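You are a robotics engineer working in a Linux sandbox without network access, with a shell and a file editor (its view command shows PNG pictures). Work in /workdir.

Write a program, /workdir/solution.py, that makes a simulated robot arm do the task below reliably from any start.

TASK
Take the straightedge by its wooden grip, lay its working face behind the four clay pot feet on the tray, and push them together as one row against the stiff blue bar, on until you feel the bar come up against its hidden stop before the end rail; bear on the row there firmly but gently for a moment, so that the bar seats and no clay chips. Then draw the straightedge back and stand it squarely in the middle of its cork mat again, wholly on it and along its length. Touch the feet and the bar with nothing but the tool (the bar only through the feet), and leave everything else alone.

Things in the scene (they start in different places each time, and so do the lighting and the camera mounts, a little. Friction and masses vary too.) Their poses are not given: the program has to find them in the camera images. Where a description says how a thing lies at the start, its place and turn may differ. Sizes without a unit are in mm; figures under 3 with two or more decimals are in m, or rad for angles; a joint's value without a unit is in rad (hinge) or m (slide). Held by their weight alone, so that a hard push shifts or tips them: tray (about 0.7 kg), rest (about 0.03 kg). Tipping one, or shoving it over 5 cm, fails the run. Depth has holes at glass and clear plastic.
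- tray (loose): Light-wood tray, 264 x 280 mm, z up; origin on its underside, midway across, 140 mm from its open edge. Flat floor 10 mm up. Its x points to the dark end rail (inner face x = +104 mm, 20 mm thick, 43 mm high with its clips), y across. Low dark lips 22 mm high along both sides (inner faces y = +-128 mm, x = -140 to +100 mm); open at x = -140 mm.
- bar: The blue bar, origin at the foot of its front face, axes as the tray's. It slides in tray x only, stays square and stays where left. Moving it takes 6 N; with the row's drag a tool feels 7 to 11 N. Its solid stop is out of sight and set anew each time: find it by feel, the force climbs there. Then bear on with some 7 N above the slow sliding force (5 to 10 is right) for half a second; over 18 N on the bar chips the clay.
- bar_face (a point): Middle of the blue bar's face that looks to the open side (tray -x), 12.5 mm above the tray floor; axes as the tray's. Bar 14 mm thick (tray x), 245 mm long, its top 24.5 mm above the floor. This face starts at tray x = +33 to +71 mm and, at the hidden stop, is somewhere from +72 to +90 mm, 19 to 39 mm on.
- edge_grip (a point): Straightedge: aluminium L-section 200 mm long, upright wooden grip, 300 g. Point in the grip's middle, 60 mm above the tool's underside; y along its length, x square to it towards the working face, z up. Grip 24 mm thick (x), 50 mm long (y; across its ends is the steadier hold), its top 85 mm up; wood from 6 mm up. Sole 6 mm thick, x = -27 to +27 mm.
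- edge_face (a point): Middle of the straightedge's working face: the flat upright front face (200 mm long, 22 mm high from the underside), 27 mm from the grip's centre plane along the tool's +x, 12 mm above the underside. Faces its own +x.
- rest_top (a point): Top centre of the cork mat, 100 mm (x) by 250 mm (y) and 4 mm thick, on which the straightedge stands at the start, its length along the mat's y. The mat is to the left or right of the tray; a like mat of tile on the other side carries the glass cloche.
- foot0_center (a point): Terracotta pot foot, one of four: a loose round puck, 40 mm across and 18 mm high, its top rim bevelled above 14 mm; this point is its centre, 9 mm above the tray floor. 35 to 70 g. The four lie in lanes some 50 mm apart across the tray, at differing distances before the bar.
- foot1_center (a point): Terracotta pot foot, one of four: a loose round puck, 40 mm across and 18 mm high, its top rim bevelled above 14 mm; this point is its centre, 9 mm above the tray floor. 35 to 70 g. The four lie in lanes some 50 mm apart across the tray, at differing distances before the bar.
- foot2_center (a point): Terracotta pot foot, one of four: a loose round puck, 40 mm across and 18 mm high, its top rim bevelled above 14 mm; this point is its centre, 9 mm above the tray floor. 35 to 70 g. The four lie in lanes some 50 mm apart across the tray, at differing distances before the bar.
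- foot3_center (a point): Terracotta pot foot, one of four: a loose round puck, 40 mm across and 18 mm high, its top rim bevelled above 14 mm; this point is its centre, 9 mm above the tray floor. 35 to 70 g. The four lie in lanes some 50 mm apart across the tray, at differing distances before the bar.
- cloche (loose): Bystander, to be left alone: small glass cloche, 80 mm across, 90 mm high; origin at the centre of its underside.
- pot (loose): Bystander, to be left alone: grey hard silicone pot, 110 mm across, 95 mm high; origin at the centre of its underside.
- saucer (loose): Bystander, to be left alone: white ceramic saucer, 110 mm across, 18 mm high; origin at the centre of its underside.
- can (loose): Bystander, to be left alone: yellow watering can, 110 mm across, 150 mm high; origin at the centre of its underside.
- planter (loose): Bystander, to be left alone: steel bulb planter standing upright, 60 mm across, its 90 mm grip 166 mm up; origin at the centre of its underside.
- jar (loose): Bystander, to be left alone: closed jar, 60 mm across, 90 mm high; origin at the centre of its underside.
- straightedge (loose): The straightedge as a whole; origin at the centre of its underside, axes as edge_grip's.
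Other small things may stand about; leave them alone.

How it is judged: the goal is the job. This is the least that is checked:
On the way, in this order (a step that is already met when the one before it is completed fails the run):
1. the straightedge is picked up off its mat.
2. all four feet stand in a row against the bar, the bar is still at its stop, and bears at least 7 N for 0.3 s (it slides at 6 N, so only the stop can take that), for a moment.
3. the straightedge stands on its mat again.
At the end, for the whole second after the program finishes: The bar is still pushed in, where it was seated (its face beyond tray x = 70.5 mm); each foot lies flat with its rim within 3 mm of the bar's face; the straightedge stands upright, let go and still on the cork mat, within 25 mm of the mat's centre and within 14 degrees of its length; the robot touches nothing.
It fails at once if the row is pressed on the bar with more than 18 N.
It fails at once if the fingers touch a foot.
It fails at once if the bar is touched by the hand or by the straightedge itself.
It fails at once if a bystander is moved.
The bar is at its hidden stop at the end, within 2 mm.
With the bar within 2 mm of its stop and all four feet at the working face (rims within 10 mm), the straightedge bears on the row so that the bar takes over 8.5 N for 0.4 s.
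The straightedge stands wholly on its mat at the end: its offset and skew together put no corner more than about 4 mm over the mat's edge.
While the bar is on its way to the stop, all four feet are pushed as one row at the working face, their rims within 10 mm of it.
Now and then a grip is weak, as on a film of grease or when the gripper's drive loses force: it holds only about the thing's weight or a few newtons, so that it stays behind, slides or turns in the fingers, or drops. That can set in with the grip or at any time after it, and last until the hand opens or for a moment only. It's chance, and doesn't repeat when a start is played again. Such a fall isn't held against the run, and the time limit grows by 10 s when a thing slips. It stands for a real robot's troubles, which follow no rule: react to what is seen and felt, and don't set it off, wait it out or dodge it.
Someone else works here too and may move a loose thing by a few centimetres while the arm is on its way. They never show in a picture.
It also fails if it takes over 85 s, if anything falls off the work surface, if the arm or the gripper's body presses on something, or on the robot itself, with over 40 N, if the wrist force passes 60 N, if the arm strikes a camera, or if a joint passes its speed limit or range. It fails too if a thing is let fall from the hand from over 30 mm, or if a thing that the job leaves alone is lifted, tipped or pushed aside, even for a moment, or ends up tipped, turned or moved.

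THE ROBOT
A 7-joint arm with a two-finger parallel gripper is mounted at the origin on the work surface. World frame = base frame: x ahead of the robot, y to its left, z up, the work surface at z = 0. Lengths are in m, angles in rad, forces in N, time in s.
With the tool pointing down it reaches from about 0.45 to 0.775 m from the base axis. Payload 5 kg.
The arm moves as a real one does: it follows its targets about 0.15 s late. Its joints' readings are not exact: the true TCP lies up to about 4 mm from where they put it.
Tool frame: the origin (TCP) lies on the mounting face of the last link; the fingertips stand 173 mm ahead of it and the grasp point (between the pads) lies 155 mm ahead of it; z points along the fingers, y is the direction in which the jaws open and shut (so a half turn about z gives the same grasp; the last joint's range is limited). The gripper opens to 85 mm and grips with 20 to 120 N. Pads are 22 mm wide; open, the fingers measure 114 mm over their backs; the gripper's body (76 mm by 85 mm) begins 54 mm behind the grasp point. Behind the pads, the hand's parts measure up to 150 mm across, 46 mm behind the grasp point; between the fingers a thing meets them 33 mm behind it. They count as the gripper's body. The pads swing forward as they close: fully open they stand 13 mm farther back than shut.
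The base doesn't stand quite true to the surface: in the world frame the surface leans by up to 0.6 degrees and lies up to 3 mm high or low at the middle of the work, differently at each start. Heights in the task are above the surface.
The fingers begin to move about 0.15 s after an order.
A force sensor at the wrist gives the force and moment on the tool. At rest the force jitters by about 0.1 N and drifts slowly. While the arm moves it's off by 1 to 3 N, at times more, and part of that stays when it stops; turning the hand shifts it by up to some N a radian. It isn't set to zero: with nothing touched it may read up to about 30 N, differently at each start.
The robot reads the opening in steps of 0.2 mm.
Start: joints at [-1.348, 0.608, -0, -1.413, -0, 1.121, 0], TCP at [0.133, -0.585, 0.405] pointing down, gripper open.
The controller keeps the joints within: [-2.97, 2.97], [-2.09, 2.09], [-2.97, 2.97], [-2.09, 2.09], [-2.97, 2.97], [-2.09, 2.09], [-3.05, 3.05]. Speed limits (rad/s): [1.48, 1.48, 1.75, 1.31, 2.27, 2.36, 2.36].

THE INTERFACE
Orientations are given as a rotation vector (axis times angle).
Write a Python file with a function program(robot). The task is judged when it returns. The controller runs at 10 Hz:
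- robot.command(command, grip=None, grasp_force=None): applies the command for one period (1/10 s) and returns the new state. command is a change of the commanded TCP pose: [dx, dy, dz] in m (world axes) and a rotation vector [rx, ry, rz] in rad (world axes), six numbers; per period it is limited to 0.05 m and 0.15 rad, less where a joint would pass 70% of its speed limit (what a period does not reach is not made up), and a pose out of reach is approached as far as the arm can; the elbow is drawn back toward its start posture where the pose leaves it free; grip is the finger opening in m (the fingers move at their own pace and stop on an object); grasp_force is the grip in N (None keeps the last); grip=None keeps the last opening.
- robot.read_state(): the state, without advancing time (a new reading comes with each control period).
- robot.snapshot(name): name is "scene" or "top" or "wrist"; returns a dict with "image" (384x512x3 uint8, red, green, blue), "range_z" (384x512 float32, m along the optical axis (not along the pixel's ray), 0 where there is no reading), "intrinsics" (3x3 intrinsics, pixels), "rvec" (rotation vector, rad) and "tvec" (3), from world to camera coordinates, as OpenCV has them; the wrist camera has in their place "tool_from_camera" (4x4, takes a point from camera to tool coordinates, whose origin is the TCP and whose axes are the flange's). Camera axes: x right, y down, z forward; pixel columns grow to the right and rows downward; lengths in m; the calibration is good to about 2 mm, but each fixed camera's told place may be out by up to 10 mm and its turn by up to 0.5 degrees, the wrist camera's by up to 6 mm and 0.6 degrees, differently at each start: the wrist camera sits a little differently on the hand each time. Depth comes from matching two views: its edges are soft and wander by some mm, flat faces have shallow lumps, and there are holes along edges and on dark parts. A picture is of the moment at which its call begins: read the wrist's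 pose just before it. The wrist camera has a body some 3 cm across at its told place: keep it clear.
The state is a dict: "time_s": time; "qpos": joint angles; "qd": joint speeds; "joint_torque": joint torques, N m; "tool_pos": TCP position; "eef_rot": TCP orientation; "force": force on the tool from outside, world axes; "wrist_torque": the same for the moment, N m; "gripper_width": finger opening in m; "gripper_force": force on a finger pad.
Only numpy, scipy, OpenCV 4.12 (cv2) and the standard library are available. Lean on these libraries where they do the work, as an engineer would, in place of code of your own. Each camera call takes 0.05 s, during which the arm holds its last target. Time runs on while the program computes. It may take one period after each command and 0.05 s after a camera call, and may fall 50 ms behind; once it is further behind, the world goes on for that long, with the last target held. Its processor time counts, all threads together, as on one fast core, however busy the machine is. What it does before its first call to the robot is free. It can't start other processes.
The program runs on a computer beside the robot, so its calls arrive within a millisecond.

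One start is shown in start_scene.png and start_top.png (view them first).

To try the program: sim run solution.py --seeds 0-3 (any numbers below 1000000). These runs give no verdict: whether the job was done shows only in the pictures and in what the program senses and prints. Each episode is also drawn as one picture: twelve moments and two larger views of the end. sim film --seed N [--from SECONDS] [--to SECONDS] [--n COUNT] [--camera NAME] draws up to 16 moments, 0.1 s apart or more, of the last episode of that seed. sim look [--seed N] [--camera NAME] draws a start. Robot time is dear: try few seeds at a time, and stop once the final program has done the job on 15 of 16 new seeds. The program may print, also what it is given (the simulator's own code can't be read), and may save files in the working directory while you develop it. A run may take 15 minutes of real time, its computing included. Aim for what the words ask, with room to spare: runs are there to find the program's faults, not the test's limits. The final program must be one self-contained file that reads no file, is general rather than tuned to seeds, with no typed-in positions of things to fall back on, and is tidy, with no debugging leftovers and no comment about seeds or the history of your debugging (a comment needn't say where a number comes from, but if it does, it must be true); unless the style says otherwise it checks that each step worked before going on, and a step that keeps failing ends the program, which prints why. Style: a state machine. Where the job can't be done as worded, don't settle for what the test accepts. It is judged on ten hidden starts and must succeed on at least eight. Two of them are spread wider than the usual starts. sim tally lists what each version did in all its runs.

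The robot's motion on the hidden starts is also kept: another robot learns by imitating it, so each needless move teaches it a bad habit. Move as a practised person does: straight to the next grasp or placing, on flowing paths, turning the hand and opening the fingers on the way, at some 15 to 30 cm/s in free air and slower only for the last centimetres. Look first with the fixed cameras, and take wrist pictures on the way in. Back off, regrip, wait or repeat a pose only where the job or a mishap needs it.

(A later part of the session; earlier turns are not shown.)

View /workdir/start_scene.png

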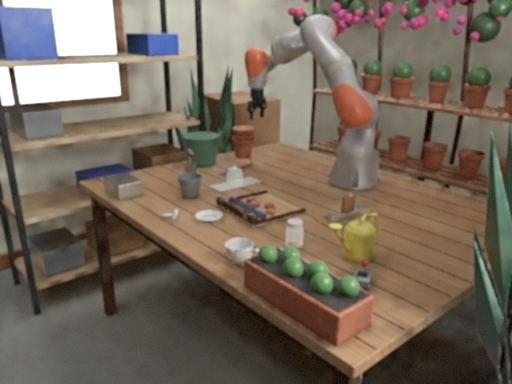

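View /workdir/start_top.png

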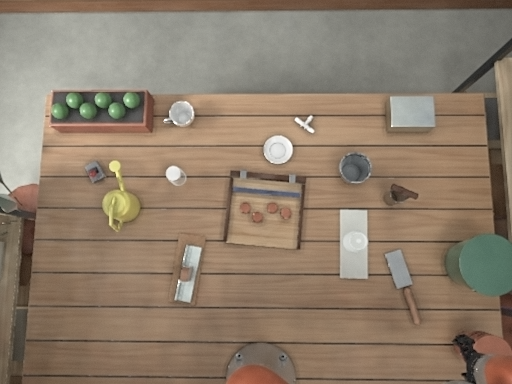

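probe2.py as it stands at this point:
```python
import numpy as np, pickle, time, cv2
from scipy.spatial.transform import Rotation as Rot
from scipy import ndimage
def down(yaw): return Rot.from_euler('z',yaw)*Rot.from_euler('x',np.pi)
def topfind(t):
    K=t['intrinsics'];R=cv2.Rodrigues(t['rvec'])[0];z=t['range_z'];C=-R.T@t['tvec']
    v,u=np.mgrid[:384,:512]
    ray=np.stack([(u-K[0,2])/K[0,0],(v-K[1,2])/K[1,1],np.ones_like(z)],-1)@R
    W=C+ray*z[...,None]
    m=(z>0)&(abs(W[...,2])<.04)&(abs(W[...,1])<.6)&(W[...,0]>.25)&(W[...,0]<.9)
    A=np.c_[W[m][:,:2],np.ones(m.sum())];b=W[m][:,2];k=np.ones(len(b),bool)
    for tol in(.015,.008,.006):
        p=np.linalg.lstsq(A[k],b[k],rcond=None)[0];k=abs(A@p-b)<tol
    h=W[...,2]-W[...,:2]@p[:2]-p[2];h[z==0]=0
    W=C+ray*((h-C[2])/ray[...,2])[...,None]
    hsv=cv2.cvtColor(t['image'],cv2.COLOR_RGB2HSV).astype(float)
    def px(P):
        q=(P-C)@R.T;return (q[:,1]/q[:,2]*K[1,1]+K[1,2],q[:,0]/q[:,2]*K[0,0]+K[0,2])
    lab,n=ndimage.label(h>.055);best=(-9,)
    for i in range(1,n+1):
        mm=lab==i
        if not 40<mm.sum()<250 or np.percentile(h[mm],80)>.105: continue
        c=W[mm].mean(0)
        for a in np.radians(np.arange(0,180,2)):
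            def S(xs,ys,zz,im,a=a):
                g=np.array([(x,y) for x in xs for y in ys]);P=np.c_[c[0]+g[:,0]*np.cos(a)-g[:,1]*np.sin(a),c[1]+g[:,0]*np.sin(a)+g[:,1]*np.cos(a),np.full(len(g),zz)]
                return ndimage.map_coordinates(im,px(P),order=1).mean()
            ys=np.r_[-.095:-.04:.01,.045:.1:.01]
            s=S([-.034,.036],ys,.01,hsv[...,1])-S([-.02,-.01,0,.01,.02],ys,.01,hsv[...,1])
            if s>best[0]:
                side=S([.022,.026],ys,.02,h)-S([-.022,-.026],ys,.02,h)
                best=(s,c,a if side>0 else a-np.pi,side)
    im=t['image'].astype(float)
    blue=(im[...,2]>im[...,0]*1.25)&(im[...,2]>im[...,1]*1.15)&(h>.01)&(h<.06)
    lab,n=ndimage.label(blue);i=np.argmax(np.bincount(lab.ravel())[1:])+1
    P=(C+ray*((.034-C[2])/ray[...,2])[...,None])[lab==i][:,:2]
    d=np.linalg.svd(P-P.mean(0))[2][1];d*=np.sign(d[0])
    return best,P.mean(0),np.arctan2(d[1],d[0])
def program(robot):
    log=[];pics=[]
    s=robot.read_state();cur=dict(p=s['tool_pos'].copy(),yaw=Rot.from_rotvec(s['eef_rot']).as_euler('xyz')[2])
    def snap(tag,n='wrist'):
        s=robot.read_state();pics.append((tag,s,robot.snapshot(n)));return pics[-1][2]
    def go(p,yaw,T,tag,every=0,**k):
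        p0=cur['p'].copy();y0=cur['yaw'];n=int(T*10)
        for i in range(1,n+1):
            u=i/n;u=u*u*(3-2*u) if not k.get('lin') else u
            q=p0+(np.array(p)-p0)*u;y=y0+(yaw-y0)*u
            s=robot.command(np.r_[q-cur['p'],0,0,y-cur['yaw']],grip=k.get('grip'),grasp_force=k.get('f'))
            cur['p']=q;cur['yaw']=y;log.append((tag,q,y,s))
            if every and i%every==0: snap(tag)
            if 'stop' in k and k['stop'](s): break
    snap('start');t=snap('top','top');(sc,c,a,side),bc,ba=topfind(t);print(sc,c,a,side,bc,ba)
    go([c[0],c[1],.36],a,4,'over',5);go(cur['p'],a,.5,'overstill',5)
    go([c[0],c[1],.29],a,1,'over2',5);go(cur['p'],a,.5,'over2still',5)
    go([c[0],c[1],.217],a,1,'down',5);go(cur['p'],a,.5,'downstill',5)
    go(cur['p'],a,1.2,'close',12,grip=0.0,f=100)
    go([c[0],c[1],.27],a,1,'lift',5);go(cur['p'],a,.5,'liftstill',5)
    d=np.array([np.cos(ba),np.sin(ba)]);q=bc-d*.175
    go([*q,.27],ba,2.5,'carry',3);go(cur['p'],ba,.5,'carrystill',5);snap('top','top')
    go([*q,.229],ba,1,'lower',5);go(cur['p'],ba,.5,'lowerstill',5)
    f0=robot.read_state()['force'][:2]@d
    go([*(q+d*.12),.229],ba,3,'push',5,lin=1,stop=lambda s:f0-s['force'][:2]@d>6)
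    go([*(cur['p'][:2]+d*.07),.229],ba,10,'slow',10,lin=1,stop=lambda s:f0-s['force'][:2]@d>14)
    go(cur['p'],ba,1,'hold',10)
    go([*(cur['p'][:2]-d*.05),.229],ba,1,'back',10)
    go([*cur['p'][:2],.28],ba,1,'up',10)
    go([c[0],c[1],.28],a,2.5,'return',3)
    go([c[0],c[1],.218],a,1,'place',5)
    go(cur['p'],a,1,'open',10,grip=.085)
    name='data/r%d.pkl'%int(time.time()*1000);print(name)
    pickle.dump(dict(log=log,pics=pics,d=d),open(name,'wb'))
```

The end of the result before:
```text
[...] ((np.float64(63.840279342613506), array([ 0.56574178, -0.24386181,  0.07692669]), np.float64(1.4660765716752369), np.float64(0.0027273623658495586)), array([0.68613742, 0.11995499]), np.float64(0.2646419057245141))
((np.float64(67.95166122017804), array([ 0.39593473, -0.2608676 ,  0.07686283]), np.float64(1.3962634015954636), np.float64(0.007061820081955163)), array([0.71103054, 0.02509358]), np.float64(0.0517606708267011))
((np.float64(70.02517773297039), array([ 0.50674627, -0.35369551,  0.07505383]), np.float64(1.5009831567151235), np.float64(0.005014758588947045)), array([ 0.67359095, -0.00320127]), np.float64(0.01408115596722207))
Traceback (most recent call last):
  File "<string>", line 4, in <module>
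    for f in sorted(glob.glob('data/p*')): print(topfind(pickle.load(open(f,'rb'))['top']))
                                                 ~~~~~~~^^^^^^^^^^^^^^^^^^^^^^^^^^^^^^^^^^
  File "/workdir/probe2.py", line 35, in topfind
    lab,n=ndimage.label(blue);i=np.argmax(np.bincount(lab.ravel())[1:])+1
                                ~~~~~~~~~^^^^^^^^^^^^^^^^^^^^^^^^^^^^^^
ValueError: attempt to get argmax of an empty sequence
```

```bash
cd /workdir; sed -i 's/(im\[...,2\]>im\[...,0\]\*1.25)&(im\[...,2\]>im\[...,1\]\*1.15)/(im[...,2]>im[...,0]*1.08)\&(im[...,2]>im[...,1]*1.04)/' probe2.py; python3 -c "
from probe2 import *
import glob
np.set_printoptions(precision=3,legacy='1.25')
for f in sorted(glob.glob('data/p*')): print(topfind(pickle.load(open(f,'rb'))['top']))"; sim run probe2.py --seeds 0-0; ls pics
```

```text
((70.82829751317782, array([ 0.461, -0.341,  0.079]), 1.7453292519943295, 0.009423295797537989), array([0.728, 0.074]), -0.29751769794209554)
((72.1380172822119, array([ 0.396, -0.308,  0.078]), 1.53588974175501, 0.005914063680648665), array([ 6.651e-01, -2.557e-04]), -0.2607807819634366)
((63.840279342613506, array([ 0.566, -0.244,  0.077]), 1.4660765716752369, 0.0027273623658495586), array([0.686, 0.123]), 0.2616282135469446)
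((67.95166122017804, array([ 0.396, -0.261,  0.077]), 1.3962634015954636, 0.007061820081955163), array([0.711, 0.022]), 0.05023518997015189)
((70.02517773297039, array([ 0.507, -0.354,  0.075]), 1.5009831567151235, 0.005014758588947045), array([ 0.66, -0.06]), -0.24923668497065957)
((62.403326210545515, array([0.496, 0.305, 0.075]), 1.3962634015954636, 0.0058616510255717885), array([ 0.676, -0.071]), -0.07009286806854358)
((53.41072862374071, array([0.47 , 0.367, 0.075]), 1.361356816555577, 0.004696430939339518), array([ 0.718, -0.024]), -0.14270727676446068)
((58.18164348226461, array([ 0.579, -0.313,  0.074]), 1.7802358370342162, 0.005111630535407839), array([ 0.693, -0.015]), -0.16156864413244165)
((64.5392369220125, array([0.393, 0.234, 0.078]), 1.4660765716752369, 0.008651360620976519), array([0.647, 0.009]), 0.1723485639005478)
((66.41160618514381, array([ 0.482, -0.291,  0.076]), 1.6406094968746698, 0.0071094279071359885), array([0.663, 0.028]), -0.21194833574192612)
((61.13545329632814, array([0.39 , 0.392, 0.076]), 1.4660765716752369, 0.005580769500461314), array([ 0.663, -0.079]), -0.2811667215736469)
((58.551892394551416, array([0.534, 0.382, 0.074]), 1.6755160819145565, 0.008993973607407986), array([0.706, 0.028]), 0.15885111218480064)
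seed 0: stopped at 31.40 s: the program stopped with an error, or used up its computing time (31.4 s)
  peaks (forces smoothed over 0.04 s; joint_speed as a share of its limit): {'wrist_N': 15.94, 'joint_speed': 0.65}
  printed:
    Traceback (most recent call last):
      File "/workdir/probe2.py", line 72, in program
        pickle.dump(dict(log=log,pics=pics,d=d),open(name,'wb'))
        ~~~~~~~~~~~^^^^^^^^^^^^^^^^^^^^^^^^^^^^^^^^^^^^^^^^^^^^^
    OSError: [Errno 27] File too large
    66.4082063161761 [ 0.46210179 -0.33955837  0.0795461 ] 1.7453292519943295 0.005777543033416578 [0.7280107  0.07308219] -0.2976375416793035
    data/r1799215715291.pkl
seed 0 drawn, picture: /workdir/pics/film_13_0.png
1 run
film_13_0.png
```

View /workdir/pics/film_13_0.png

```bash
cd /workdir; ls -la data | tail -3
```

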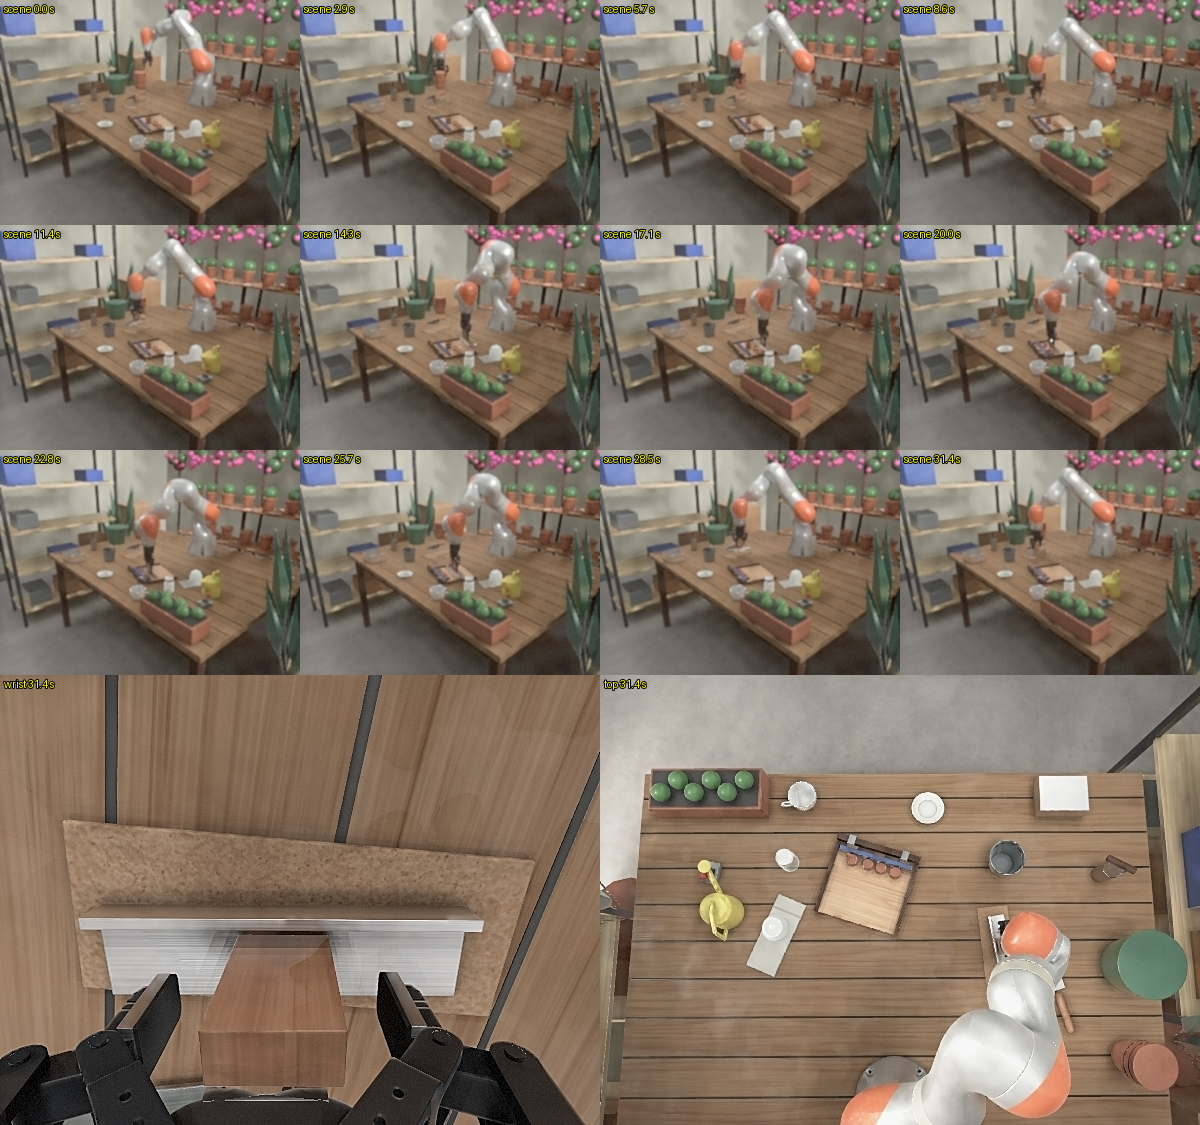

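```text
-rw-r--r-- 1 agent agent  5507248 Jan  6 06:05 p1799215514262.pkl
-rw-r--r-- 1 agent agent  5507248 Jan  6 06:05 p1799215514264.pkl
-rw-r--r-- 1 agent agent 67108864 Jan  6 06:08 r1799215715291.pkl
```

```bash
cd /workdir; cat > rec.py <<'E'
import pickle,numpy as np,cv2
u=pickle._Unpickler(open('data/r1799215715291.pkl','rb'))
try:u.load()
except Exception as e:print(repr(e))
log=pics=None
for st in u.metastack+[u.stack]:
    print([type(x).__name__ for x in st][:6],len(st))
    if len(st)>1 and isinstance(st[0],str) and st[0]=='log':log=st[1]
    if len(st)>20 and isinstance(st[0],tuple):pics=[p for p in st if isinstance(p,tuple)]
pickle.dump(dict(log=log,pics=pics),open('data/r0.pkl','wb'))
print([(i,p[0]) for i,p in enumerate(pics)])
np.set_printoptions(precision=2,suppress=True,linewidth=200)
a=-.2976;R=np.array([[np.cos(a),np.sin(a),0],[-np.sin(a),np.cos(a),0],[0,0,1]])
for tag,q,y,s in log: print(tag,round(s['time_s'],2),R@q*1000,R@(s['tool_pos']-q)*1000,R@(s['force']-log[0][3]['force']),R@(s['wrist_torque']-log[0][3]['wrist_torque']),round(s['gripper_width']*1000,1),round(s['gripper_force']))
E
python3 rec.py > rec.txt; rm data/r1799*; head -8 rec.txt; tail -n +9 rec.txt | awk 'NR>130|| NR%2==0'
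```

```text
EOFError()
['dict'] 1
['str', 'list', 'str', 'list'] 4
['tuple', 'tuple', 'tuple', 'tuple', 'tuple', 'tuple'] 51
['str', 'ndarray', 'str', 'ndarray'] 4
['int', 'tuple', 'Float32DType', 'bool', 'bytes'] 5
[(0, 'start'), (1, 'top'), (2, 'over'), (3, 'over'), (4, 'over'), (5, 'over'), (6, 'over'), (7, 'over'), (8, 'over'), (9, 'over'), (10, 'overstill'), (11, 'over2'), (12, 'over2'), (13, 'over2still'), (14, 'down'), (15, 'down'), (16, 'downstill'), (17, 'close'), (18, 'lift'), (19, 'lift'), (20, 'liftstill'), (21, 'carry'), (22, 'carry'), (23, 'carry'), (24, 'carry'), (25, 'carry'), (26, 'carry'), (27, 'carry'), (28, 'carry'), (29, 'carrystill'), (30, 'top'), (31, 'lower'), (32, 'lower'), (33, 'lowerstill'), (34, 'push'), (35, 'push'), (36, 'push'), (37, 'push'), (38, 'push'), (39, 'slow'), (40, 'slow'), (41, 'slow'), (42, 'hold'), (43, 'back'), (44, 'up'), (45, 'return'), (46, 'return'), (47, 'return')]
over 0.2 [ 298.78 -519.95  404.64] [-0.36 -0.53  0.07] [0. 0. 0.] [0. 0. 0.] 85.5 0
over 0.4 [ 302.23 -515.25  404.01] [-2.51 -3.41  0.45] [-0.21 -0.16  0.49] [ 0.01  0.02 -0.01] 85.5 0
over 0.6 [ 308.77 -506.32  402.8 ] [-4.76 -6.49  0.85] [-0.55 -0.41  0.19] [-0.    0.04  0.01] 85.5 0
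over 0.85 [ 318.05 -493.67  401.09] [-6.51 -8.9   1.18] [-0.48 -0.88  0.34] [-0.04  0.01  0.  ] 85.5 0
over 1.05 [ 329.7  -477.78  398.95] [ -8.48 -11.65   1.54] [-1.28 -0.47  0.34] [-0.05  0.04 -0.01] 85.5 0
over 1.3 [ 343.36 -459.16  396.44] [ -8.33 -11.49   1.53] [-2.62 -1.46  0.12] [-0.1   0.05 -0.02] 85.5 0
over 1.5 [ 358.65 -438.3   393.62] [-11.01 -15.2    2.01] [-2.45 -0.62  0.12] [-0.13  0.07 -0.04] 85.5 0
over 1.7 [ 375.23 -415.7   390.57] [-12.05 -16.7    2.2 ] [-2.87 -1.8   0.03] [-0.17  0.04 -0.05] 85.5 0
over 1.95 [ 392.71 -391.85  387.35] [-12.1  -16.73   2.21] [-2.68 -2.52 -0.03] [-0.19  0.01 -0.05] 85.5 0
over 2.15 [ 410.74 -367.27  384.04] [-13.06 -18.14   2.39] [-4.23 -3.12 -0.25] [-0.24  0.01 -0.06] 85.5 0
over 2.4 [ 428.95 -342.43  380.69] [-10.97 -15.2    2.02] [-4.11 -5.01 -0.18] [-0.29 -0.03 -0.09] 85.5 0
over 2.6 [ 446.98 -317.84  377.37] [-12.94 -17.95   2.37] [-3.76 -6.15  0.15] [-0.27 -0.07 -0.11] 85.5 0
over 2.8 [ 464.46 -294.    374.15] [-12.72 -17.68   2.34] [-2.49 -6.15 -0.63] [-0.3  -0.13 -0.11] 85.5 0
over 3.05 [ 481.03 -271.4   371.1 ] [-11.43 -15.83   2.11] [-2.62 -8.03  0.84] [-0.31 -0.19 -0.13] 85.5 0
over 3.25 [ 496.33 -250.54  368.29] [-11.12 -15.43   2.06] [-1.71 -7.92  0.55] [-0.28 -0.24 -0.16] 85.5 0
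over 3.5 [ 509.98 -231.92  365.77] [ -8.18 -11.28   1.51] [-1.14 -8.1  -0.19] [-0.29 -0.24 -0.16] 85.5 0
over 3.7 [ 521.63 -216.03  363.63] [ -8.39 -11.6    1.56] [-0.48 -8.7   0.34] [-0.26 -0.3  -0.12] 85.5 0
over 3.9 [ 530.91 -203.37  361.92] [-6.82 -9.42  1.27] [ 0.45 -8.82 -0.51] [-0.22 -0.33 -0.12] 85.5 0
over 4.15 [ 537.46 -194.45  360.72] [-4.49 -6.18  0.83] [ 0.56 -8.83  0.04] [-0.22 -0.34 -0.12] 85.5 0
over 4.35 [ 540.91 -189.74  360.08] [-2.55 -3.5   0.46] [ 1.08 -8.83 -0.16] [-0.21 -0.35 -0.12] 85.5 0
overstill 4.6 [ 541.36 -189.13  360.  ] [-0.26 -0.33  0.03] [ 1.18 -8.36  0.14] [-0.18 -0.36 -0.11] 85.5 0
overstill 4.8 [ 541.36 -189.13  360.  ] [-0.03 -0.02 -0.02] [ 1.05 -8.55  0.04] [-0.21 -0.35 -0.13] 85.5 0
overstill 5.0 [ 541.36 -189.13  360.  ] [-0.01  0.   -0.02] [ 0.82 -8.64  0.3 ] [-0.17 -0.34 -0.12] 85.5 0
over2 5.25 [ 541.36 -189.13  352.72] [ 0.03 -0.    5.57] [ 1.04 -9.35  0.88] [-0.2  -0.35 -0.09] 85.5 0
over2 5.45 [ 541.36 -189.13  335.36] [ 0.06 -0.01 12.43] [ 0.9  -8.73  0.91] [-0.19 -0.33 -0.12] 85.5 0
over2 5.7 [ 541.36 -189.13  314.64] [ 0.05  0.   12.46] [ 0.95 -8.7   0.93] [-0.19 -0.35 -0.14] 85.5 0
over2 5.9 [ 541.36 -189.13  297.28] [ 0.06 -0.02 12.41] [ 1.25 -9.21  0.52] [-0.2  -0.34 -0.12] 85.5 0
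over2 6.1 [ 541.36 -189.13  290.  ] [-0.    0.01  5.32] [ 1.04 -8.11 -0.14] [-0.19 -0.36 -0.12] 85.5 0
over2still 6.35 [ 541.36 -189.13  290.  ] [-0.01  0.01  0.29] [ 1.08 -8.47  0.34] [-0.19 -0.37 -0.14] 85.5 0
over2still 6.55 [ 541.36 -189.13  290.  ] [-0.01  0.    0.01] [ 1.14 -8.62  0.28] [-0.19 -0.34 -0.13] 85.5 0
down 6.8 [ 541.36 -189.13  287.96] [0.01 0.   1.83] [ 1.06 -8.55  0.64] [-0.19 -0.35 -0.1 ] 85.5 0
down 7.0 [ 541.36 -189.13  274.23] [ 0.05 -0.02  9.84] [ 0.91 -8.33  0.94] [-0.19 -0.36 -0.13] 85.5 0
down 7.2 [ 541.36 -189.13  253.5 ] [ 0.09 -0.02 14.94] [ 0.88 -8.48  0.48] [-0.2  -0.36 -0.13] 85.5 0
down 7.45 [ 541.36 -189.13  232.77] [ 0.09 -0.03 14.24] [ 0.89 -8.2   0.49] [-0.19 -0.37 -0.14] 85.5 0
down 7.65 [ 541.36 -189.13  219.04] [ 0.03 -0.    9.96] [ 0.83 -8.91 -0.25] [-0.2  -0.36 -0.12] 85.5 0
downstill 7.9 [ 541.36 -189.13  217.  ] [-0.03  0.02  1.05] [ 0.92 -8.36 -0.05] [-0.2  -0.36 -0.13] 85.5 0
downstill 8.1 [ 541.36 -189.13  217.  ] [-0.01  0.    0.09] [ 1.21 -8.22  0.51] [-0.21 -0.36 -0.12] 85.5 0
downstill 8.3 [ 541.36 -189.13  217.  ] [-0.    0.    0.01] [ 1.28 -8.45  0.1 ] [-0.19 -0.35 -0.12] 85.5 0
close 8.55 [ 541.36 -189.13  217.  ] [-0.  0. -0.] [ 0.93 -8.58  0.16] [-0.19 -0.33 -0.11] 79.9 0
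close 8.75 [ 541.36 -189.13  217.  ] [-0.05 -0.04  0.  ] [ 0.07 -9.03  1.06] [-0.27 -0.19 -0.12] 51.6 0
close 8.95 [ 541.36 -189.13  217.  ] [ 0.19 -0.12  0.35] [ 0.01 -9.47 10.86] [-0.16 -0.51 -0.09] 48.9 103
close 9.15 [ 541.36 -189.13  217.  ] [ 0.19 -0.13  0.34] [ 0.27 -9.64 10.8 ] [-0.16 -0.5  -0.1 ] 48.9 103
close 9.35 [ 541.36 -189.13  217.  ] [ 0.19 -0.12  0.34] [ 0.41 -9.62 10.73] [-0.19 -0.51 -0.09] 48.9 103
close 9.55 [ 541.36 -189.13  217.  ] [ 0.2  -0.12  0.35] [ 0.29 -9.56 10.92] [-0.16 -0.54 -0.07] 48.9 103
lift 9.8 [ 541.36 -189.13  222.51] [-0.07  0.02 -4.28] [ 0.93 -8.35 -3.37] [-0.17 -0.33 -0.12] 48.9 103
lift 10.0 [ 541.36 -189.13  235.66] [-0.07  0.02 -9.53] [ 1.01 -8.31 -3.5 ] [-0.18 -0.36 -0.12] 48.9 103
lift 10.25 [ 541.36 -189.13  251.34] [-0.02  0.   -9.54] [ 0.39 -8.65 -3.1 ] [-0.18 -0.36 -0.13] 48.9 103
lift 10.45 [ 541.36 -189.13  264.49] [-0.02 -0.   -9.51] [ 0.82 -8.25 -3.  ] [-0.18 -0.36 -0.13] 48.9 103
lift 10.65 [ 541.36 -189.13  270.  ] [-0.01 -0.   -4.14] [ 1.4  -8.68 -2.08] [-0.19 -0.36 -0.12] 48.9 103
liftstill 10.9 [ 541.36 -189.13  270.  ] [-0.04  0.01 -0.33] [ 1.1  -8.43 -2.56] [-0.19 -0.36 -0.12] 48.9 103
liftstill 11.1 [ 541.36 -189.13  270.  ] [-0.05  0.02 -0.12] [ 1.11 -8.74 -2.79] [-0.19 -0.34 -0.11] 48.9 103
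carry 11.35 [ 541.16 -186.92  270.  ] [ 0.12 -1.98 -0.1 ] [ 0.92 -8.94 -2.85] [-0.2  -0.35 -0.12] 48.9 103
carry 11.55 [ 539.7  -170.35  270.  ] [  0.98 -12.01  -0.13] [ 1.04 -9.45 -2.73] [-0.25 -0.35 -0.14] 48.9 103
carry 11.8 [ 537.01 -139.99  270.  ] [  1.91 -21.32  -0.12] [ 0.51 -9.75 -2.44] [-0.28 -0.33 -0.13] 48.9 103
carry 12.05 [533.36 -98.75 270.  ] [  2.41 -25.27  -0.12] [-0.28 -9.86 -3.44] [-0.33 -0.31 -0.12] 48.9 103
carry 12.25 [529.01 -49.52 270.  ] [  3.51 -35.47  -0.14] [-0.95 -8.04 -2.81] [-0.28 -0.28 -0.12] 48.9 103
carry 12.5 [524.21   4.79 270.  ] [  3.75 -37.77  -0.13] [-2.22 -8.06 -2.97] [-0.34 -0.26 -0.13] 48.9 103
carry 12.75 [519.22  61.28 270.  ] [  3.45 -34.16  -0.12] [-3.42 -9.27 -2.13] [-0.38 -0.18 -0.13] 48.9 103
carry 12.95 [514.29 117.04 270.  ] [  4.16 -40.39  -0.13] [-3.06 -7.17 -2.19] [-0.27 -0.16 -0.11] 48.9 103
carry 13.2 [509.68 169.17 270.  ] [  3.67 -36.28  -0.11] [-3.66 -5.88 -2.19] [-0.32 -0.1  -0.11] 48.9 103
carry 13.45 [505.64 214.77 270.  ] [  2.71 -27.33  -0.13] [-4.08 -4.41 -1.67] [-0.28 -0.06 -0.08] 48.9 103
carry 13.65 [502.45 250.93 270.  ] [  2.64 -26.28  -0.1 ] [-4.16 -3.23 -3.07] [-0.17 -0.04 -0.08] 48.9 103
carry 13.9 [500.34 274.76 270.  ] [  1.55 -16.32  -0.1 ] [-3.85 -3.32 -2.64] [-0.19  0.01 -0.07] 48.9 103
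carry 14.15 [499.58 283.35 270.  ] [ 0.34 -4.42 -0.12] [-3.69 -1.59 -2.72] [-0.13 -0.   -0.06] 48.9 103
carrystill 14.35 [499.58 283.35 270.  ] [-0.02 -0.49 -0.12] [-3.29 -2.48 -2.66] [-0.17 -0.01 -0.07] 48.9 103
carrystill 14.55 [499.58 283.35 270.  ] [-0.05 -0.06 -0.12] [-3.37 -2.59 -2.72] [-0.17  0.   -0.07] 48.9 103
carrystill 14.65 [499.58 283.35 270.  ] [-0.05 -0.04 -0.12] [-3.31 -2.67 -2.81] [-0.19 -0.01 -0.05] 48.9 103
lower 14.85 [499.58 283.35 268.85] [-0.04 -0.03  0.93] [-3.26 -2.8  -2.52] [-0.16 -0.01 -0.07] 48.9 103
lower 14.95 [499.58 283.35 265.74] [-0.03 -0.01  3.16] [-3.37 -2.67 -2.64] [-0.17  0.01 -0.06] 48.9 103
lower 15.05 [499.58 283.35 261.14] [-0.03 -0.01  5.42] [-3.3  -2.77 -1.96] [-0.19  0.02 -0.04] 48.9 103
lower 15.15 [499.58 283.35 255.57] [-0.02 -0.01  7.18] [-3.94 -2.41 -2.49] [-0.19  0.02 -0.05] 48.9 103
lower 15.25 [499.58 283.35 249.5 ] [-0.02 -0.01  8.28] [-3.25 -2.18 -2.39] [-0.17  0.01 -0.07] 48.9 103
lower 15.4 [499.58 283.35 243.43] [-0.04 -0.03  7.2 ] [-3.26 -2.56 -2.23] [-0.18 -0.01 -0.04] 48.9 103
lower 15.5 [499.58 283.35 237.86] [-0.02 -0.01  7.9 ] [-3.04 -2.68 -2.41] [-0.17  0.04 -0.05] 48.9 103
lower 15.6 [499.58 283.35 233.26] [-0.03 -0.02  7.17] [-2.87 -2.88 -2.62] [-0.17 -0.   -0.05] 48.9 103
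lower 15.7 [499.58 283.35 230.15] [-0.05 -0.03  5.49] [-3.28 -2.36 -2.81] [-0.17  0.   -0.07] 48.9 103
lower 15.8 [499.58 283.35 229.  ] [-0.07 -0.04  3.02] [-3.36 -2.25 -3.18] [-0.17  0.02 -0.07] 48.9 103
lowerstill 15.95 [499.58 283.35 229.  ] [-0.07 -0.04  0.49] [-3.36 -2.15 -2.83] [-0.17  0.   -0.08] 48.9 103
lowerstill 16.05 [499.58 283.35 229.  ] [-0.06 -0.03  0.07] [-3.51 -2.43 -2.85] [-0.18  0.02 -0.04] 48.9 103
lowerstill 16.15 [499.58 283.35 229.  ] [-0.06 -0.02 -0.05] [-3.38 -2.44 -2.76] [-0.16  0.   -0.07] 48.9 103
lowerstill 16.25 [499.58 283.35 229.  ] [-0.06 -0.02 -0.09] [-3.3  -2.35 -2.85] [-0.16  0.01 -0.07] 48.9 103
lowerstill 16.35 [499.58 283.35 229.  ] [-0.06 -0.03 -0.1 ] [-3.35 -2.23 -2.71] [-0.16  0.01 -0.05] 48.9 103
push 16.5 [503.58 283.35 229.  ] [-3.66 -0.01 -0.11] [-3.93 -2.23 -2.87] [-0.18  0.07 -0.05] 48.9 103
push 16.6 [507.58 283.35 229.  ] [-5.25  0.01 -0.09] [-3.65 -2.6  -2.62] [-0.16  0.02 -0.04] 48.9 103
push 16.7 [511.58 283.35 229.  ] [-5.75  0.   -0.1 ] [-3.74 -2.3  -2.84] [-0.18  0.03 -0.07] 48.9 103
push 16.8 [515.58 283.35 229.  ] [-5.89  0.   -0.1 ] [-3.21 -2.27 -2.64] [-0.19  0.01 -0.05] 48.9 103
push 16.9 [519.58 283.35 229.  ] [-5.93  0.   -0.11] [-2.92 -2.18 -2.68] [-0.14 -0.01 -0.06] 48.9 103
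push 17.05 [523.58 283.35 229.  ] [-4.93 -0.02 -0.11] [-3.32 -2.67 -2.56] [-0.17  0.01 -0.05] 48.9 103
push 17.15 [527.58 283.35 229.  ] [-5.63  0.01 -0.11] [-3.82 -2.51 -2.56] [-0.16  0.01 -0.06] 48.9 103
push 17.25 [531.58 283.35 229.  ] [-5.86  0.   -0.11] [-3.83 -2.54 -2.69] [-0.18  0.03 -0.05] 48.9 103
push 17.35 [535.58 283.35 229.  ] [-5.93  0.   -0.11] [-3.33 -2.56 -3.08] [-0.15  0.01 -0.07] 48.9 103
push 17.45 [539.58 283.35 229.  ] [-5.94 -0.   -0.11] [-3.58 -2.61 -2.87] [-0.18  0.01 -0.05] 48.9 103
push 17.6 [543.58 283.35 229.  ] [-4.94 -0.01 -0.12] [-3.67 -2.52 -3.34] [-0.17  0.04 -0.06] 48.9 103
push 17.7 [547.58 283.35 229.  ] [-5.65  0.01 -0.12] [-4.06 -2.47 -2.78] [-0.17  0.07 -0.04] 48.9 103
push 17.8 [551.58 283.35 229.  ] [-5.88  0.01 -0.12] [-3.78 -2.12 -2.44] [-0.15  0.12 -0.03] 48.9 103
push 17.9 [555.58 283.35 229.  ] [-5.95  0.01 -0.13] [-3.86 -2.02 -2.76] [-0.16  0.11 -0.05] 48.9 103
push 18.0 [559.58 283.35 229.  ] [-5.97  0.   -0.13] [-4.   -2.11 -2.59] [-0.16  0.11 -0.04] 48.9 103
push 18.15 [563.58 283.35 229.  ] [-4.96 -0.01 -0.14] [-4.04 -2.5  -2.7 ] [-0.17  0.11 -0.05] 48.9 103
push 18.25 [567.58 283.35 229.  ] [-5.66  0.01 -0.13] [-4.4  -2.92 -2.7 ] [-0.18  0.15 -0.05] 48.9 103
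push 18.35 [571.58 283.35 229.  ] [-5.89  0.01 -0.13] [-3.8  -2.53 -2.48] [-0.18  0.14 -0.06] 48.9 103
push 18.45 [575.58 283.35 229.  ] [-5.96  0.01 -0.14] [-4.22 -2.59 -2.54] [-0.18  0.14 -0.07] 48.9 103
push 18.55 [579.58 283.35 229.  ] [-5.98  0.01 -0.14] [-4.11 -2.32 -2.34] [-0.17  0.14 -0.05] 48.9 103
push 18.7 [583.58 283.35 229.  ] [-4.97 -0.01 -0.15] [-4.06 -2.39 -2.74] [-0.17  0.2  -0.06] 48.9 103
push 18.8 [587.58 283.35 229.  ] [-5.67  0.01 -0.14] [-4.32 -2.07 -2.85] [-0.15  0.19 -0.07] 48.9 103
push 18.9 [591.58 283.34 229.  ] [-5.89  0.01 -0.14] [-3.93 -2.38 -2.77] [-0.17  0.17 -0.06] 48.9 103
push 19.0 [595.58 283.34 229.  ] [-5.96  0.01 -0.15] [-4.14 -3.02 -2.65] [-0.19  0.17 -0.06] 48.9 103
push 19.1 [599.58 283.34 229.  ] [-5.98  0.01 -0.15] [-3.95 -2.48 -2.5 ] [-0.16  0.2  -0.06] 48.9 103
push 19.25 [603.58 283.34 229.  ] [-4.97 -0.01 -0.16] [-4.67 -2.44 -2.52] [-0.17  0.2  -0.05] 48.9 103
push 19.35 [607.58 283.34 229.  ] [-5.72  0.01 -0.16] [-10.94  -3.06  -0.77] [-0.14  1.93  0.43] 48.9 104
slow 19.45 [608.28 283.34 229.  ] [-3.36  0.11 -0.34] [-11.77  -2.46  -0.36] [-0.06  2.08  0.48] 48.9 104
slow 19.55 [608.98 283.34 229.  ] [-2.09  0.1  -0.35] [-10.92  -2.63  -1.14] [-0.05  1.92  0.44] 48.9 104
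slow 19.65 [609.68 283.34 229.  ] [-1.68  0.09 -0.34] [-10.84  -2.32  -1.07] [-0.07  1.88  0.4 ] 48.9 104
slow 19.75 [610.38 283.34 229.  ] [-1.56  0.09 -0.34] [-10.89  -2.61  -1.21] [-0.08  1.84  0.39] 48.9 104
slow 19.85 [611.08 283.34 229.  ] [-1.53  0.09 -0.34] [-10.91  -2.6   -1.32] [-0.07  1.85  0.41] 48.9 103
slow 19.95 [611.78 283.34 229.  ] [-1.52  0.09 -0.34] [-10.92  -2.67  -1.09] [-0.09  1.85  0.4 ] 48.9 104
slow 20.05 [612.48 283.34 229.  ] [-1.51  0.09 -0.34] [-10.96  -2.61  -1.4 ] [-0.09  1.86  0.4 ] 48.9 104
slow 20.15 [613.18 283.34 229.  ] [-1.51  0.09 -0.34] [-10.55  -2.62  -1.02] [-0.08  1.87  0.39] 48.9 104
slow 20.25 [613.88 283.34 229.  ] [-1.51  0.1  -0.34] [-10.94  -2.4   -1.12] [-0.08  1.85  0.4 ] 48.9 104
slow 20.35 [614.58 283.34 229.  ] [-1.51  0.1  -0.34] [-10.87  -2.49  -1.12] [-0.08  1.86  0.41] 48.9 104
slow 20.5 [615.28 283.34 229.  ] [-1.33  0.09 -0.34] [-10.58  -2.54  -1.23] [-0.08  1.84  0.42] 48.9 104
slow 20.6 [615.98 283.34 229.  ] [-1.45  0.1  -0.34] [-10.52  -2.52  -1.13] [-0.07  1.88  0.42] 48.9 104
slow 20.7 [616.68 283.34 229.  ] [-1.49  0.1  -0.34] [-10.77  -2.34  -1.32] [-0.07  1.87  0.39] 48.9 104
slow 20.8 [617.38 283.34 229.  ] [-1.51  0.1  -0.34] [-10.77  -2.57  -0.99] [-0.08  1.87  0.41] 48.9 104
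slow 20.9 [618.08 283.34 229.  ] [-1.51  0.1  -0.33] [-10.8   -2.5   -1.14] [-0.08  1.88  0.41] 48.9 104
slow 21.0 [618.78 283.34 229.  ] [-1.51  0.1  -0.34] [-11.18  -2.63  -0.86] [-0.05  1.88  0.4 ] 48.9 104
slow 21.1 [619.48 283.34 229.  ] [-1.51  0.1  -0.34] [-11.05  -2.4   -0.73] [-0.08  1.89  0.42] 48.9 104
slow 21.2 [620.18 283.34 229.  ] [-1.51  0.1  -0.33] [-11.    -2.37  -0.78] [-0.07  1.91  0.41] 48.9 104
slow 21.3 [620.88 283.34 229.  ] [-1.51  0.1  -0.33] [-11.15  -2.09  -0.97] [-0.06  1.9   0.41] 48.9 104
slow 21.4 [621.58 283.34 229.  ] [-1.51  0.1  -0.33] [-11.04  -2.14  -0.73] [-0.06  1.9   0.4 ] 48.9 104
slow 21.55 [622.28 283.34 229.  ] [-1.33  0.1  -0.33] [-11.48  -2.26  -0.86] [-0.07  1.87  0.4 ] 48.9 104
slow 21.65 [622.98 283.34 229.  ] [-1.45  0.11 -0.33] [-11.09  -2.02  -0.86] [-0.04  1.89  0.41] 48.9 104
slow 21.75 [623.68 283.34 229.  ] [-1.49  0.1  -0.33] [-11.27  -1.89  -0.99] [-0.05  1.9   0.42] 48.9 104
slow 21.85 [624.38 283.34 229.  ] [-1.51  0.11 -0.33] [-10.79  -2.32  -0.56] [-0.07  1.89  0.41] 48.9 104
slow 21.95 [625.08 283.34 229.  ] [-1.51  0.11 -0.33] [-11.15  -2.44  -0.74] [-0.04  1.93  0.43] 48.9 104
slow 22.05 [625.78 283.34 229.  ] [-1.51  0.11 -0.33] [-11.24  -2.41  -0.55] [-0.05  1.92  0.42] 48.9 104
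slow 22.15 [626.48 283.34 229.  ] [-1.51  0.11 -0.33] [-11.4   -2.36  -0.85] [-0.07  1.9   0.4 ] 48.9 104
slow 22.25 [627.18 283.34 229.  ] [-1.51  0.12 -0.32] [-11.28  -2.61  -0.8 ] [-0.03  1.91  0.42] 48.9 104
slow 22.35 [627.88 283.34 229.  ] [-1.51  0.11 -0.33] [-11.34  -2.01  -0.79] [-0.04  1.93  0.42] 48.9 104
slow 22.45 [628.58 283.34 229.  ] [-1.51  0.11 -0.32] [-11.16  -2.3   -0.54] [-0.03  1.92  0.43] 48.9 104
slow 22.6 [629.28 283.34 229.  ] [-1.36  0.12 -0.33] [-12.77  -2.38  -0.21] [-0.04  2.31  0.52] 48.9 104
slow 22.7 [629.98 283.34 229.  ] [-1.63  0.15 -0.41] [-14.88  -2.41  -0.02] [-0.01  2.79  0.65] 48.9 104
slow 22.8 [630.68 283.34 229.  ] [-1.64  0.16 -0.42] [-13.69  -2.11  -0.7 ] [0.02 2.55 0.62] 48.9 104
slow 22.9 [631.38 283.34 229.  ] [-1.67  0.18 -0.41] [-14.63  -2.11   0.22] [0.05 2.77 0.53] 48.9 104
slow 23.0 [632.08 283.34 229.  ] [-1.74  0.18 -0.43] [-16.15  -2.24   0.82] [0.03 3.14 0.38] 48.9 104
slow 23.1 [632.78 283.34 229.  ] [-1.8   0.2  -0.46] [-17.34  -1.9    0.82] [-0.03  3.4   0.21] 48.9 104
slow 23.2 [633.48 283.34 229.  ] [-1.83  0.2  -0.47] [-17.84  -2.04   1.03] [-0.05  3.48  0.04] 48.9 104
hold 23.3 [633.48 283.34 229.  ] [-1.2   0.19 -0.48] [-17.23  -1.95   1.03] [-0.05  3.42 -0.01] 48.9 104
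hold 23.4 [633.48 283.34 229.  ] [-0.92  0.18 -0.48] [-17.58  -2.01   1.3 ] [-0.08  3.54 -0.05] 48.9 104
hold 23.5 [633.48 283.34 229.  ] [-0.84  0.18 -0.49] [-17.56  -2.     1.09] [-0.07  3.53 -0.08] 48.9 104
hold 23.6 [633.48 283.34 229.  ] [-0.82  0.18 -0.49] [-17.76  -1.86   1.2 ] [-0.08  3.52 -0.07] 48.9 104
hold 23.7 [633.48 283.34 229.  ] [-0.81  0.18 -0.49] [-17.63  -2.09   1.33] [-0.08  3.53 -0.07] 48.9 104
hold 23.8 [633.48 283.34 229.  ] [-0.81  0.18 -0.49] [-17.73  -2.07   1.25] [-0.09  3.52 -0.07] 48.9 104
hold 23.9 [633.48 283.34 229.  ] [-0.81  0.18 -0.48] [-17.74  -1.93   1.22] [-0.08  3.53 -0.08] 48.9 104
hold 24.0 [633.48 283.34 229.  ] [-0.81  0.18 -0.48] [-17.92  -2.2    1.09] [-0.09  3.54 -0.08] 48.9 104
hold 24.1 [633.48 283.34 229.  ] [-0.81  0.19 -0.48] [-17.75  -2.22   1.15] [-0.09  3.52 -0.07] 48.9 104
hold 24.2 [633.48 283.34 229.  ] [-0.81  0.18 -0.49] [-17.63  -2.06   1.19] [-0.09  3.56 -0.07] 48.9 104
back 24.35 [632.08 283.34 229.  ] [ 0.48  0.19 -0.5 ] [-15.07  -1.98  -1.2 ] [-0.07  2.93 -0.01] 48.9 104
back 24.45 [628.28 283.34 229.  ] [ 3.43  0.05 -0.5 ] [-6.58 -2.77 -3.68] [-0.24  0.89  0.05] 48.9 103
back 24.55 [622.68 283.34 229.  ] [ 6.65 -0.03 -0.19] [-2.49 -2.43 -2.71] [-0.16 -0.03 -0.06] 48.9 103
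back 24.65 [615.88 283.34 229.  ] [ 8.84 -0.03 -0.16] [-3.34 -2.45 -2.57] [-0.16 -0.03 -0.05] 48.9 103
back 24.75 [608.48 283.34 229.  ] [10.2  -0.01 -0.16] [-3.37 -2.77 -2.96] [-0.16 -0.   -0.06] 48.9 103
back 24.85 [601.08 283.34 229.  ] [10.7   0.01 -0.15] [-2.94 -2.46 -3.03] [-0.18  0.   -0.07] 48.9 103
back 24.95 [594.28 283.34 229.  ] [10.31  0.03 -0.14] [-3.07 -2.37 -3.02] [-0.19 -0.01 -0.07] 48.9 103
back 25.05 [588.68 283.35 229.  ] [ 9.03  0.03 -0.13] [-3.17 -2.43 -2.96] [-0.15  0.04 -0.05] 48.9 103
back 25.15 [584.88 283.35 229.  ] [ 6.86  0.03 -0.12] [-3.58 -2.75 -2.85] [-0.17  0.05 -0.05] 48.9 103
back 25.25 [583.48 283.35 229.  ] [ 3.8   0.03 -0.11] [-3.16 -2.91 -2.65] [-0.17  0.03 -0.06] 48.9 103
up 25.4 [583.48 283.35 230.43] [ 0.71  0.01 -1.38] [-3.42 -2.55 -3.06] [-0.16  0.04 -0.05] 48.9 103
up 25.5 [583.48 283.35 234.3 ] [ 0.14 -0.02 -4.2 ] [-3.22 -2.22 -3.37] [-0.17  0.03 -0.06] 48.9 103
up 25.6 [583.48 283.35 240.02] [-0.02 -0.03 -7.02] [-2.97 -2.83 -3.53] [-0.18  0.   -0.06] 48.9 103
up 25.7 [583.48 283.35 246.95] [-0.04 -0.05 -9.21] [-3.59 -2.79 -2.87] [-0.19 -0.01 -0.05] 48.9 103
up 25.8 [583.48 283.35 254.5 ] [ -0.03  -0.04 -10.58] [-3.69 -2.72 -3.32] [-0.18  0.01 -0.08] 48.9 103
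up 25.9 [583.48 283.35 262.05] [ -0.03  -0.01 -11.06] [-3.37 -2.23 -3.09] [-0.16 -0.   -0.06] 48.9 103
up 26.0 [583.48 283.35 268.98] [ -0.02  -0.   -10.65] [-3.46 -2.48 -2.64] [-0.17  0.01 -0.06] 48.9 103
up 26.1 [583.48 283.35 274.7 ] [-0.01 -0.   -9.34] [-3.15 -2.65 -2.08] [-0.17 -0.01 -0.06] 48.9 103
up 26.2 [583.48 283.35 278.57] [-0.01 -0.   -7.13] [-3.57 -2.87 -2.97] [-0.18 -0.   -0.06] 48.9 103
up 26.3 [583.48 283.35 280.  ] [-0.01 -0.   -4.01] [-3.2  -2.24 -2.77] [-0.17  0.02 -0.06] 48.9 103
return 26.45 [583.28 281.14 280.  ] [ 0.12  2.04 -0.86] [-3.3  -2.15 -2.65] [-0.14  0.02 -0.06] 48.9 103
return 26.55 [582.71 274.76 280.  ] [ 0.52  6.65 -0.35] [-3.17 -1.7  -3.1 ] [-0.13 -0.01 -0.07] 48.9 103
return 26.65 [581.81 264.57 280.  ] [ 0.99 12.02 -0.21] [-3.28 -1.23 -2.6 ] [-0.11 -0.01 -0.07] 48.9 103
return 26.8 [580.59 250.93 280.  ] [ 1.34 15.   -0.14] [-3.72 -1.79 -2.68] [-0.08 -0.01 -0.06] 48.9 103
return 26.9 [579.1  234.21 280.  ] [ 1.93 21.32 -0.15] [-3.85 -1.81 -3.13] [-0.1  -0.04 -0.07] 48.9 103
return 27.0 [577.37 214.76 280.  ] [ 2.47 26.04 -0.16] [-4.2  -2.87 -2.3 ] [-0.13 -0.02 -0.08] 48.9 104
return 27.15 [575.42 192.96 280.  ] [ 2.47 25.25 -0.13] [-3.17 -2.46 -2.59] [-0.1  -0.04 -0.08] 48.9 104
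return 27.25 [573.3  169.16 280.  ] [ 3.08 31.76 -0.15] [-3.32 -3.45 -3.54] [-0.15 -0.05 -0.1 ] 48.9 104
return 27.35 [571.03 143.73 280.  ] [ 3.56 35.42 -0.16] [-3.78 -3.2  -3.24] [-0.17 -0.08 -0.09] 48.9 104
return 27.5 [568.65 117.03 280.  ] [ 3.21 31.58 -0.13] [-3.51 -2.48 -1.74] [-0.13 -0.09 -0.12] 48.9 104
return 27.6 [566.19  89.43 280.  ] [ 3.77 37.7  -0.14] [-3.65 -4.05 -2.22] [-0.18 -0.1  -0.12] 48.9 104
return 27.7 [563.68  61.27 280.  ] [ 4.12 40.14 -0.15] [-3.44 -5.35 -3.09] [-0.24 -0.12 -0.11] 48.9 104
return 27.85 [561.16  32.94 280.  ] [ 3.48 34.04 -0.13] [-3.72 -5.28 -2.53] [-0.17 -0.13 -0.13] 48.9 104
return 27.95 [558.65   4.79 280.  ] [ 3.95 39.18 -0.13] [-2.62 -6.48 -2.46] [-0.22 -0.18 -0.14] 48.9 104
return 28.05 [556.18 -22.82 280.  ] [ 4.14 40.24 -0.14] [-2.4  -6.88 -1.75] [-0.27 -0.21 -0.13] 48.9 104
return 28.2 [553.8  -49.52 280.  ] [ 3.34 32.61 -0.1 ] [-2.62 -6.35 -3.01] [-0.16 -0.23 -0.15] 48.9 104
return 28.3 [551.54 -74.95 280.  ] [ 3.63 36.16 -0.12] [-2.27 -6.72 -2.44] [-0.22 -0.25 -0.13] 48.9 104
return 28.4 [549.41 -98.75 280.  ] [ 3.63 35.63 -0.12] [-1.7  -8.56 -2.05] [-0.25 -0.27 -0.13] 48.9 104
return 28.55 [ 547.47 -120.55  280.  ] [ 2.7  27.23 -0.13] [-0.96 -7.75 -3.28] [-0.19 -0.28 -0.16] 48.9 104
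return 28.65 [ 545.74 -139.99  280.  ] [ 2.82 28.55 -0.1 ] [ 0.09 -8.12 -2.53] [-0.2  -0.3  -0.13] 48.9 104
return 28.75 [ 544.25 -156.72  280.  ] [ 2.6  26.21 -0.11] [-0.94 -9.52 -2.36] [-0.26 -0.31 -0.14] 48.9 104
return 28.9 [ 543.03 -170.35  280.  ] [ 1.69 17.81 -0.12] [ 0.37 -8.6  -2.69] [-0.19 -0.33 -0.12] 48.9 104
return 29.0 [ 542.12 -180.54  280.  ] [ 1.54 16.3  -0.1 ] [ 1.39 -8.54 -2.03] [-0.22 -0.33 -0.14] 48.9 104
return 29.1 [ 541.55 -186.92  280.  ] [ 1.1  11.97 -0.11] [ 1.04 -8.76 -2.36] [-0.24 -0.34 -0.13] 48.9 104
return 29.25 [ 541.36 -189.13  280.  ] [ 0.35  4.4  -0.12] [ 0.53 -9.01 -2.77] [-0.22 -0.33 -0.14] 48.9 104
place 29.35 [ 541.36 -189.13  278.26] [0.12 1.64 1.44] [ 0.95 -8.75 -1.91] [-0.21 -0.33 -0.12] 48.9 104
place 29.45 [ 541.36 -189.13  273.55] [0.01 0.47 4.82] [ 0.83 -8.55 -2.12] [-0.19 -0.36 -0.12] 48.9 104
place 29.55 [ 541.36 -189.13  266.61] [-0.    0.14  8.25] [ 0.87 -8.27 -2.47] [-0.17 -0.35 -0.12] 48.9 104
place 29.65 [ 541.36 -189.13  258.18] [ 0.    0.05 10.91] [ 1.06 -8.33 -2.87] [-0.17 -0.35 -0.13] 48.9 104
place 29.75 [ 541.36 -189.13  249.  ] [ 0.01  0.02 12.58] [ 0.85 -7.86 -2.17] [-0.18 -0.34 -0.11] 48.9 104
place 29.9 [ 541.36 -189.13  239.82] [-0.02  0.03 10.93] [ 1.18 -8.2  -2.8 ] [-0.19 -0.34 -0.14] 48.9 104
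place 30.0 [ 541.36 -189.13  231.39] [ 0.01  0.01 11.99] [ 1.   -8.47 -3.05] [-0.18 -0.35 -0.12] 48.9 104
place 30.1 [ 541.36 -189.13  224.45] [-0.01  0.01 10.9 ] [ 0.84 -8.95 -2.32] [-0.18 -0.34 -0.13] 48.9 104
place 30.2 [ 541.36 -189.13  219.74] [-0.04  0.02  8.35] [ 1.05 -8.78 -3.11] [-0.18 -0.35 -0.12] 48.9 104
place 30.3 [ 541.36 -189.13  218.  ] [-0.07  0.04  4.61] [ 1.35 -8.48 -3.46] [-0.17 -0.34 -0.11] 48.9 104
open 30.45 [ 541.36 -189.13  218.  ] [-0.08  0.04  0.79] [ 1.09 -8.6  -3.03] [-0.17 -0.33 -0.11] 48.9 104
open 30.55 [ 541.36 -189.13  218.  ] [-0.05  0.02  0.19] [ 1.21 -8.92  0.24] [-0.2  -0.36 -0.12] 54.8 0
open 30.65 [ 541.36 -189.13  218.  ] [-0.01  0.    0.06] [ 1.26 -8.37  0.44] [-0.19 -0.36 -0.13] 69.2 0
open 30.75 [ 541.36 -189.13  218.  ] [-0.    0.01  0.01] [ 1.06 -8.51  0.31] [-0.18 -0.35 -0.12] 82.4 0
open 30.85 [ 541.36 -189.13  218.  ] [-0.  0.  0.] [ 1.33 -8.4   0.27] [-0.19 -0.36 -0.12] 85.0 0
open 30.95 [ 541.36 -189.13  218.  ] [-0.01  0.   -0.01] [ 1.06 -8.58  0.5 ] [-0.2  -0.34 -0.14] 85.0 0
open 31.05 [ 541.36 -189.13  218.  ] [-0.    0.   -0.01] [ 0.92 -8.37  0.23] [-0.21 -0.37 -0.11] 85.0 0
open 31.15 [ 541.36 -189.13  218.  ] [-0.    0.01 -0.01] [ 1.15 -8.63  0.47] [-0.2  -0.37 -0.12] 85.0 0
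open 31.25 [ 541.36 -189.13  218.  ] [-0.    0.   -0.01] [ 1.31 -8.52  0.07] [-0.2  -0.34 -0.12] 85.0 0
open 31.35 [ 541.36 -189.13  218.  ] [-0.  0. -0.] [ 1.1  -8.46  0.24] [-0.19 -0.36 -0.12] 85.0 0
```

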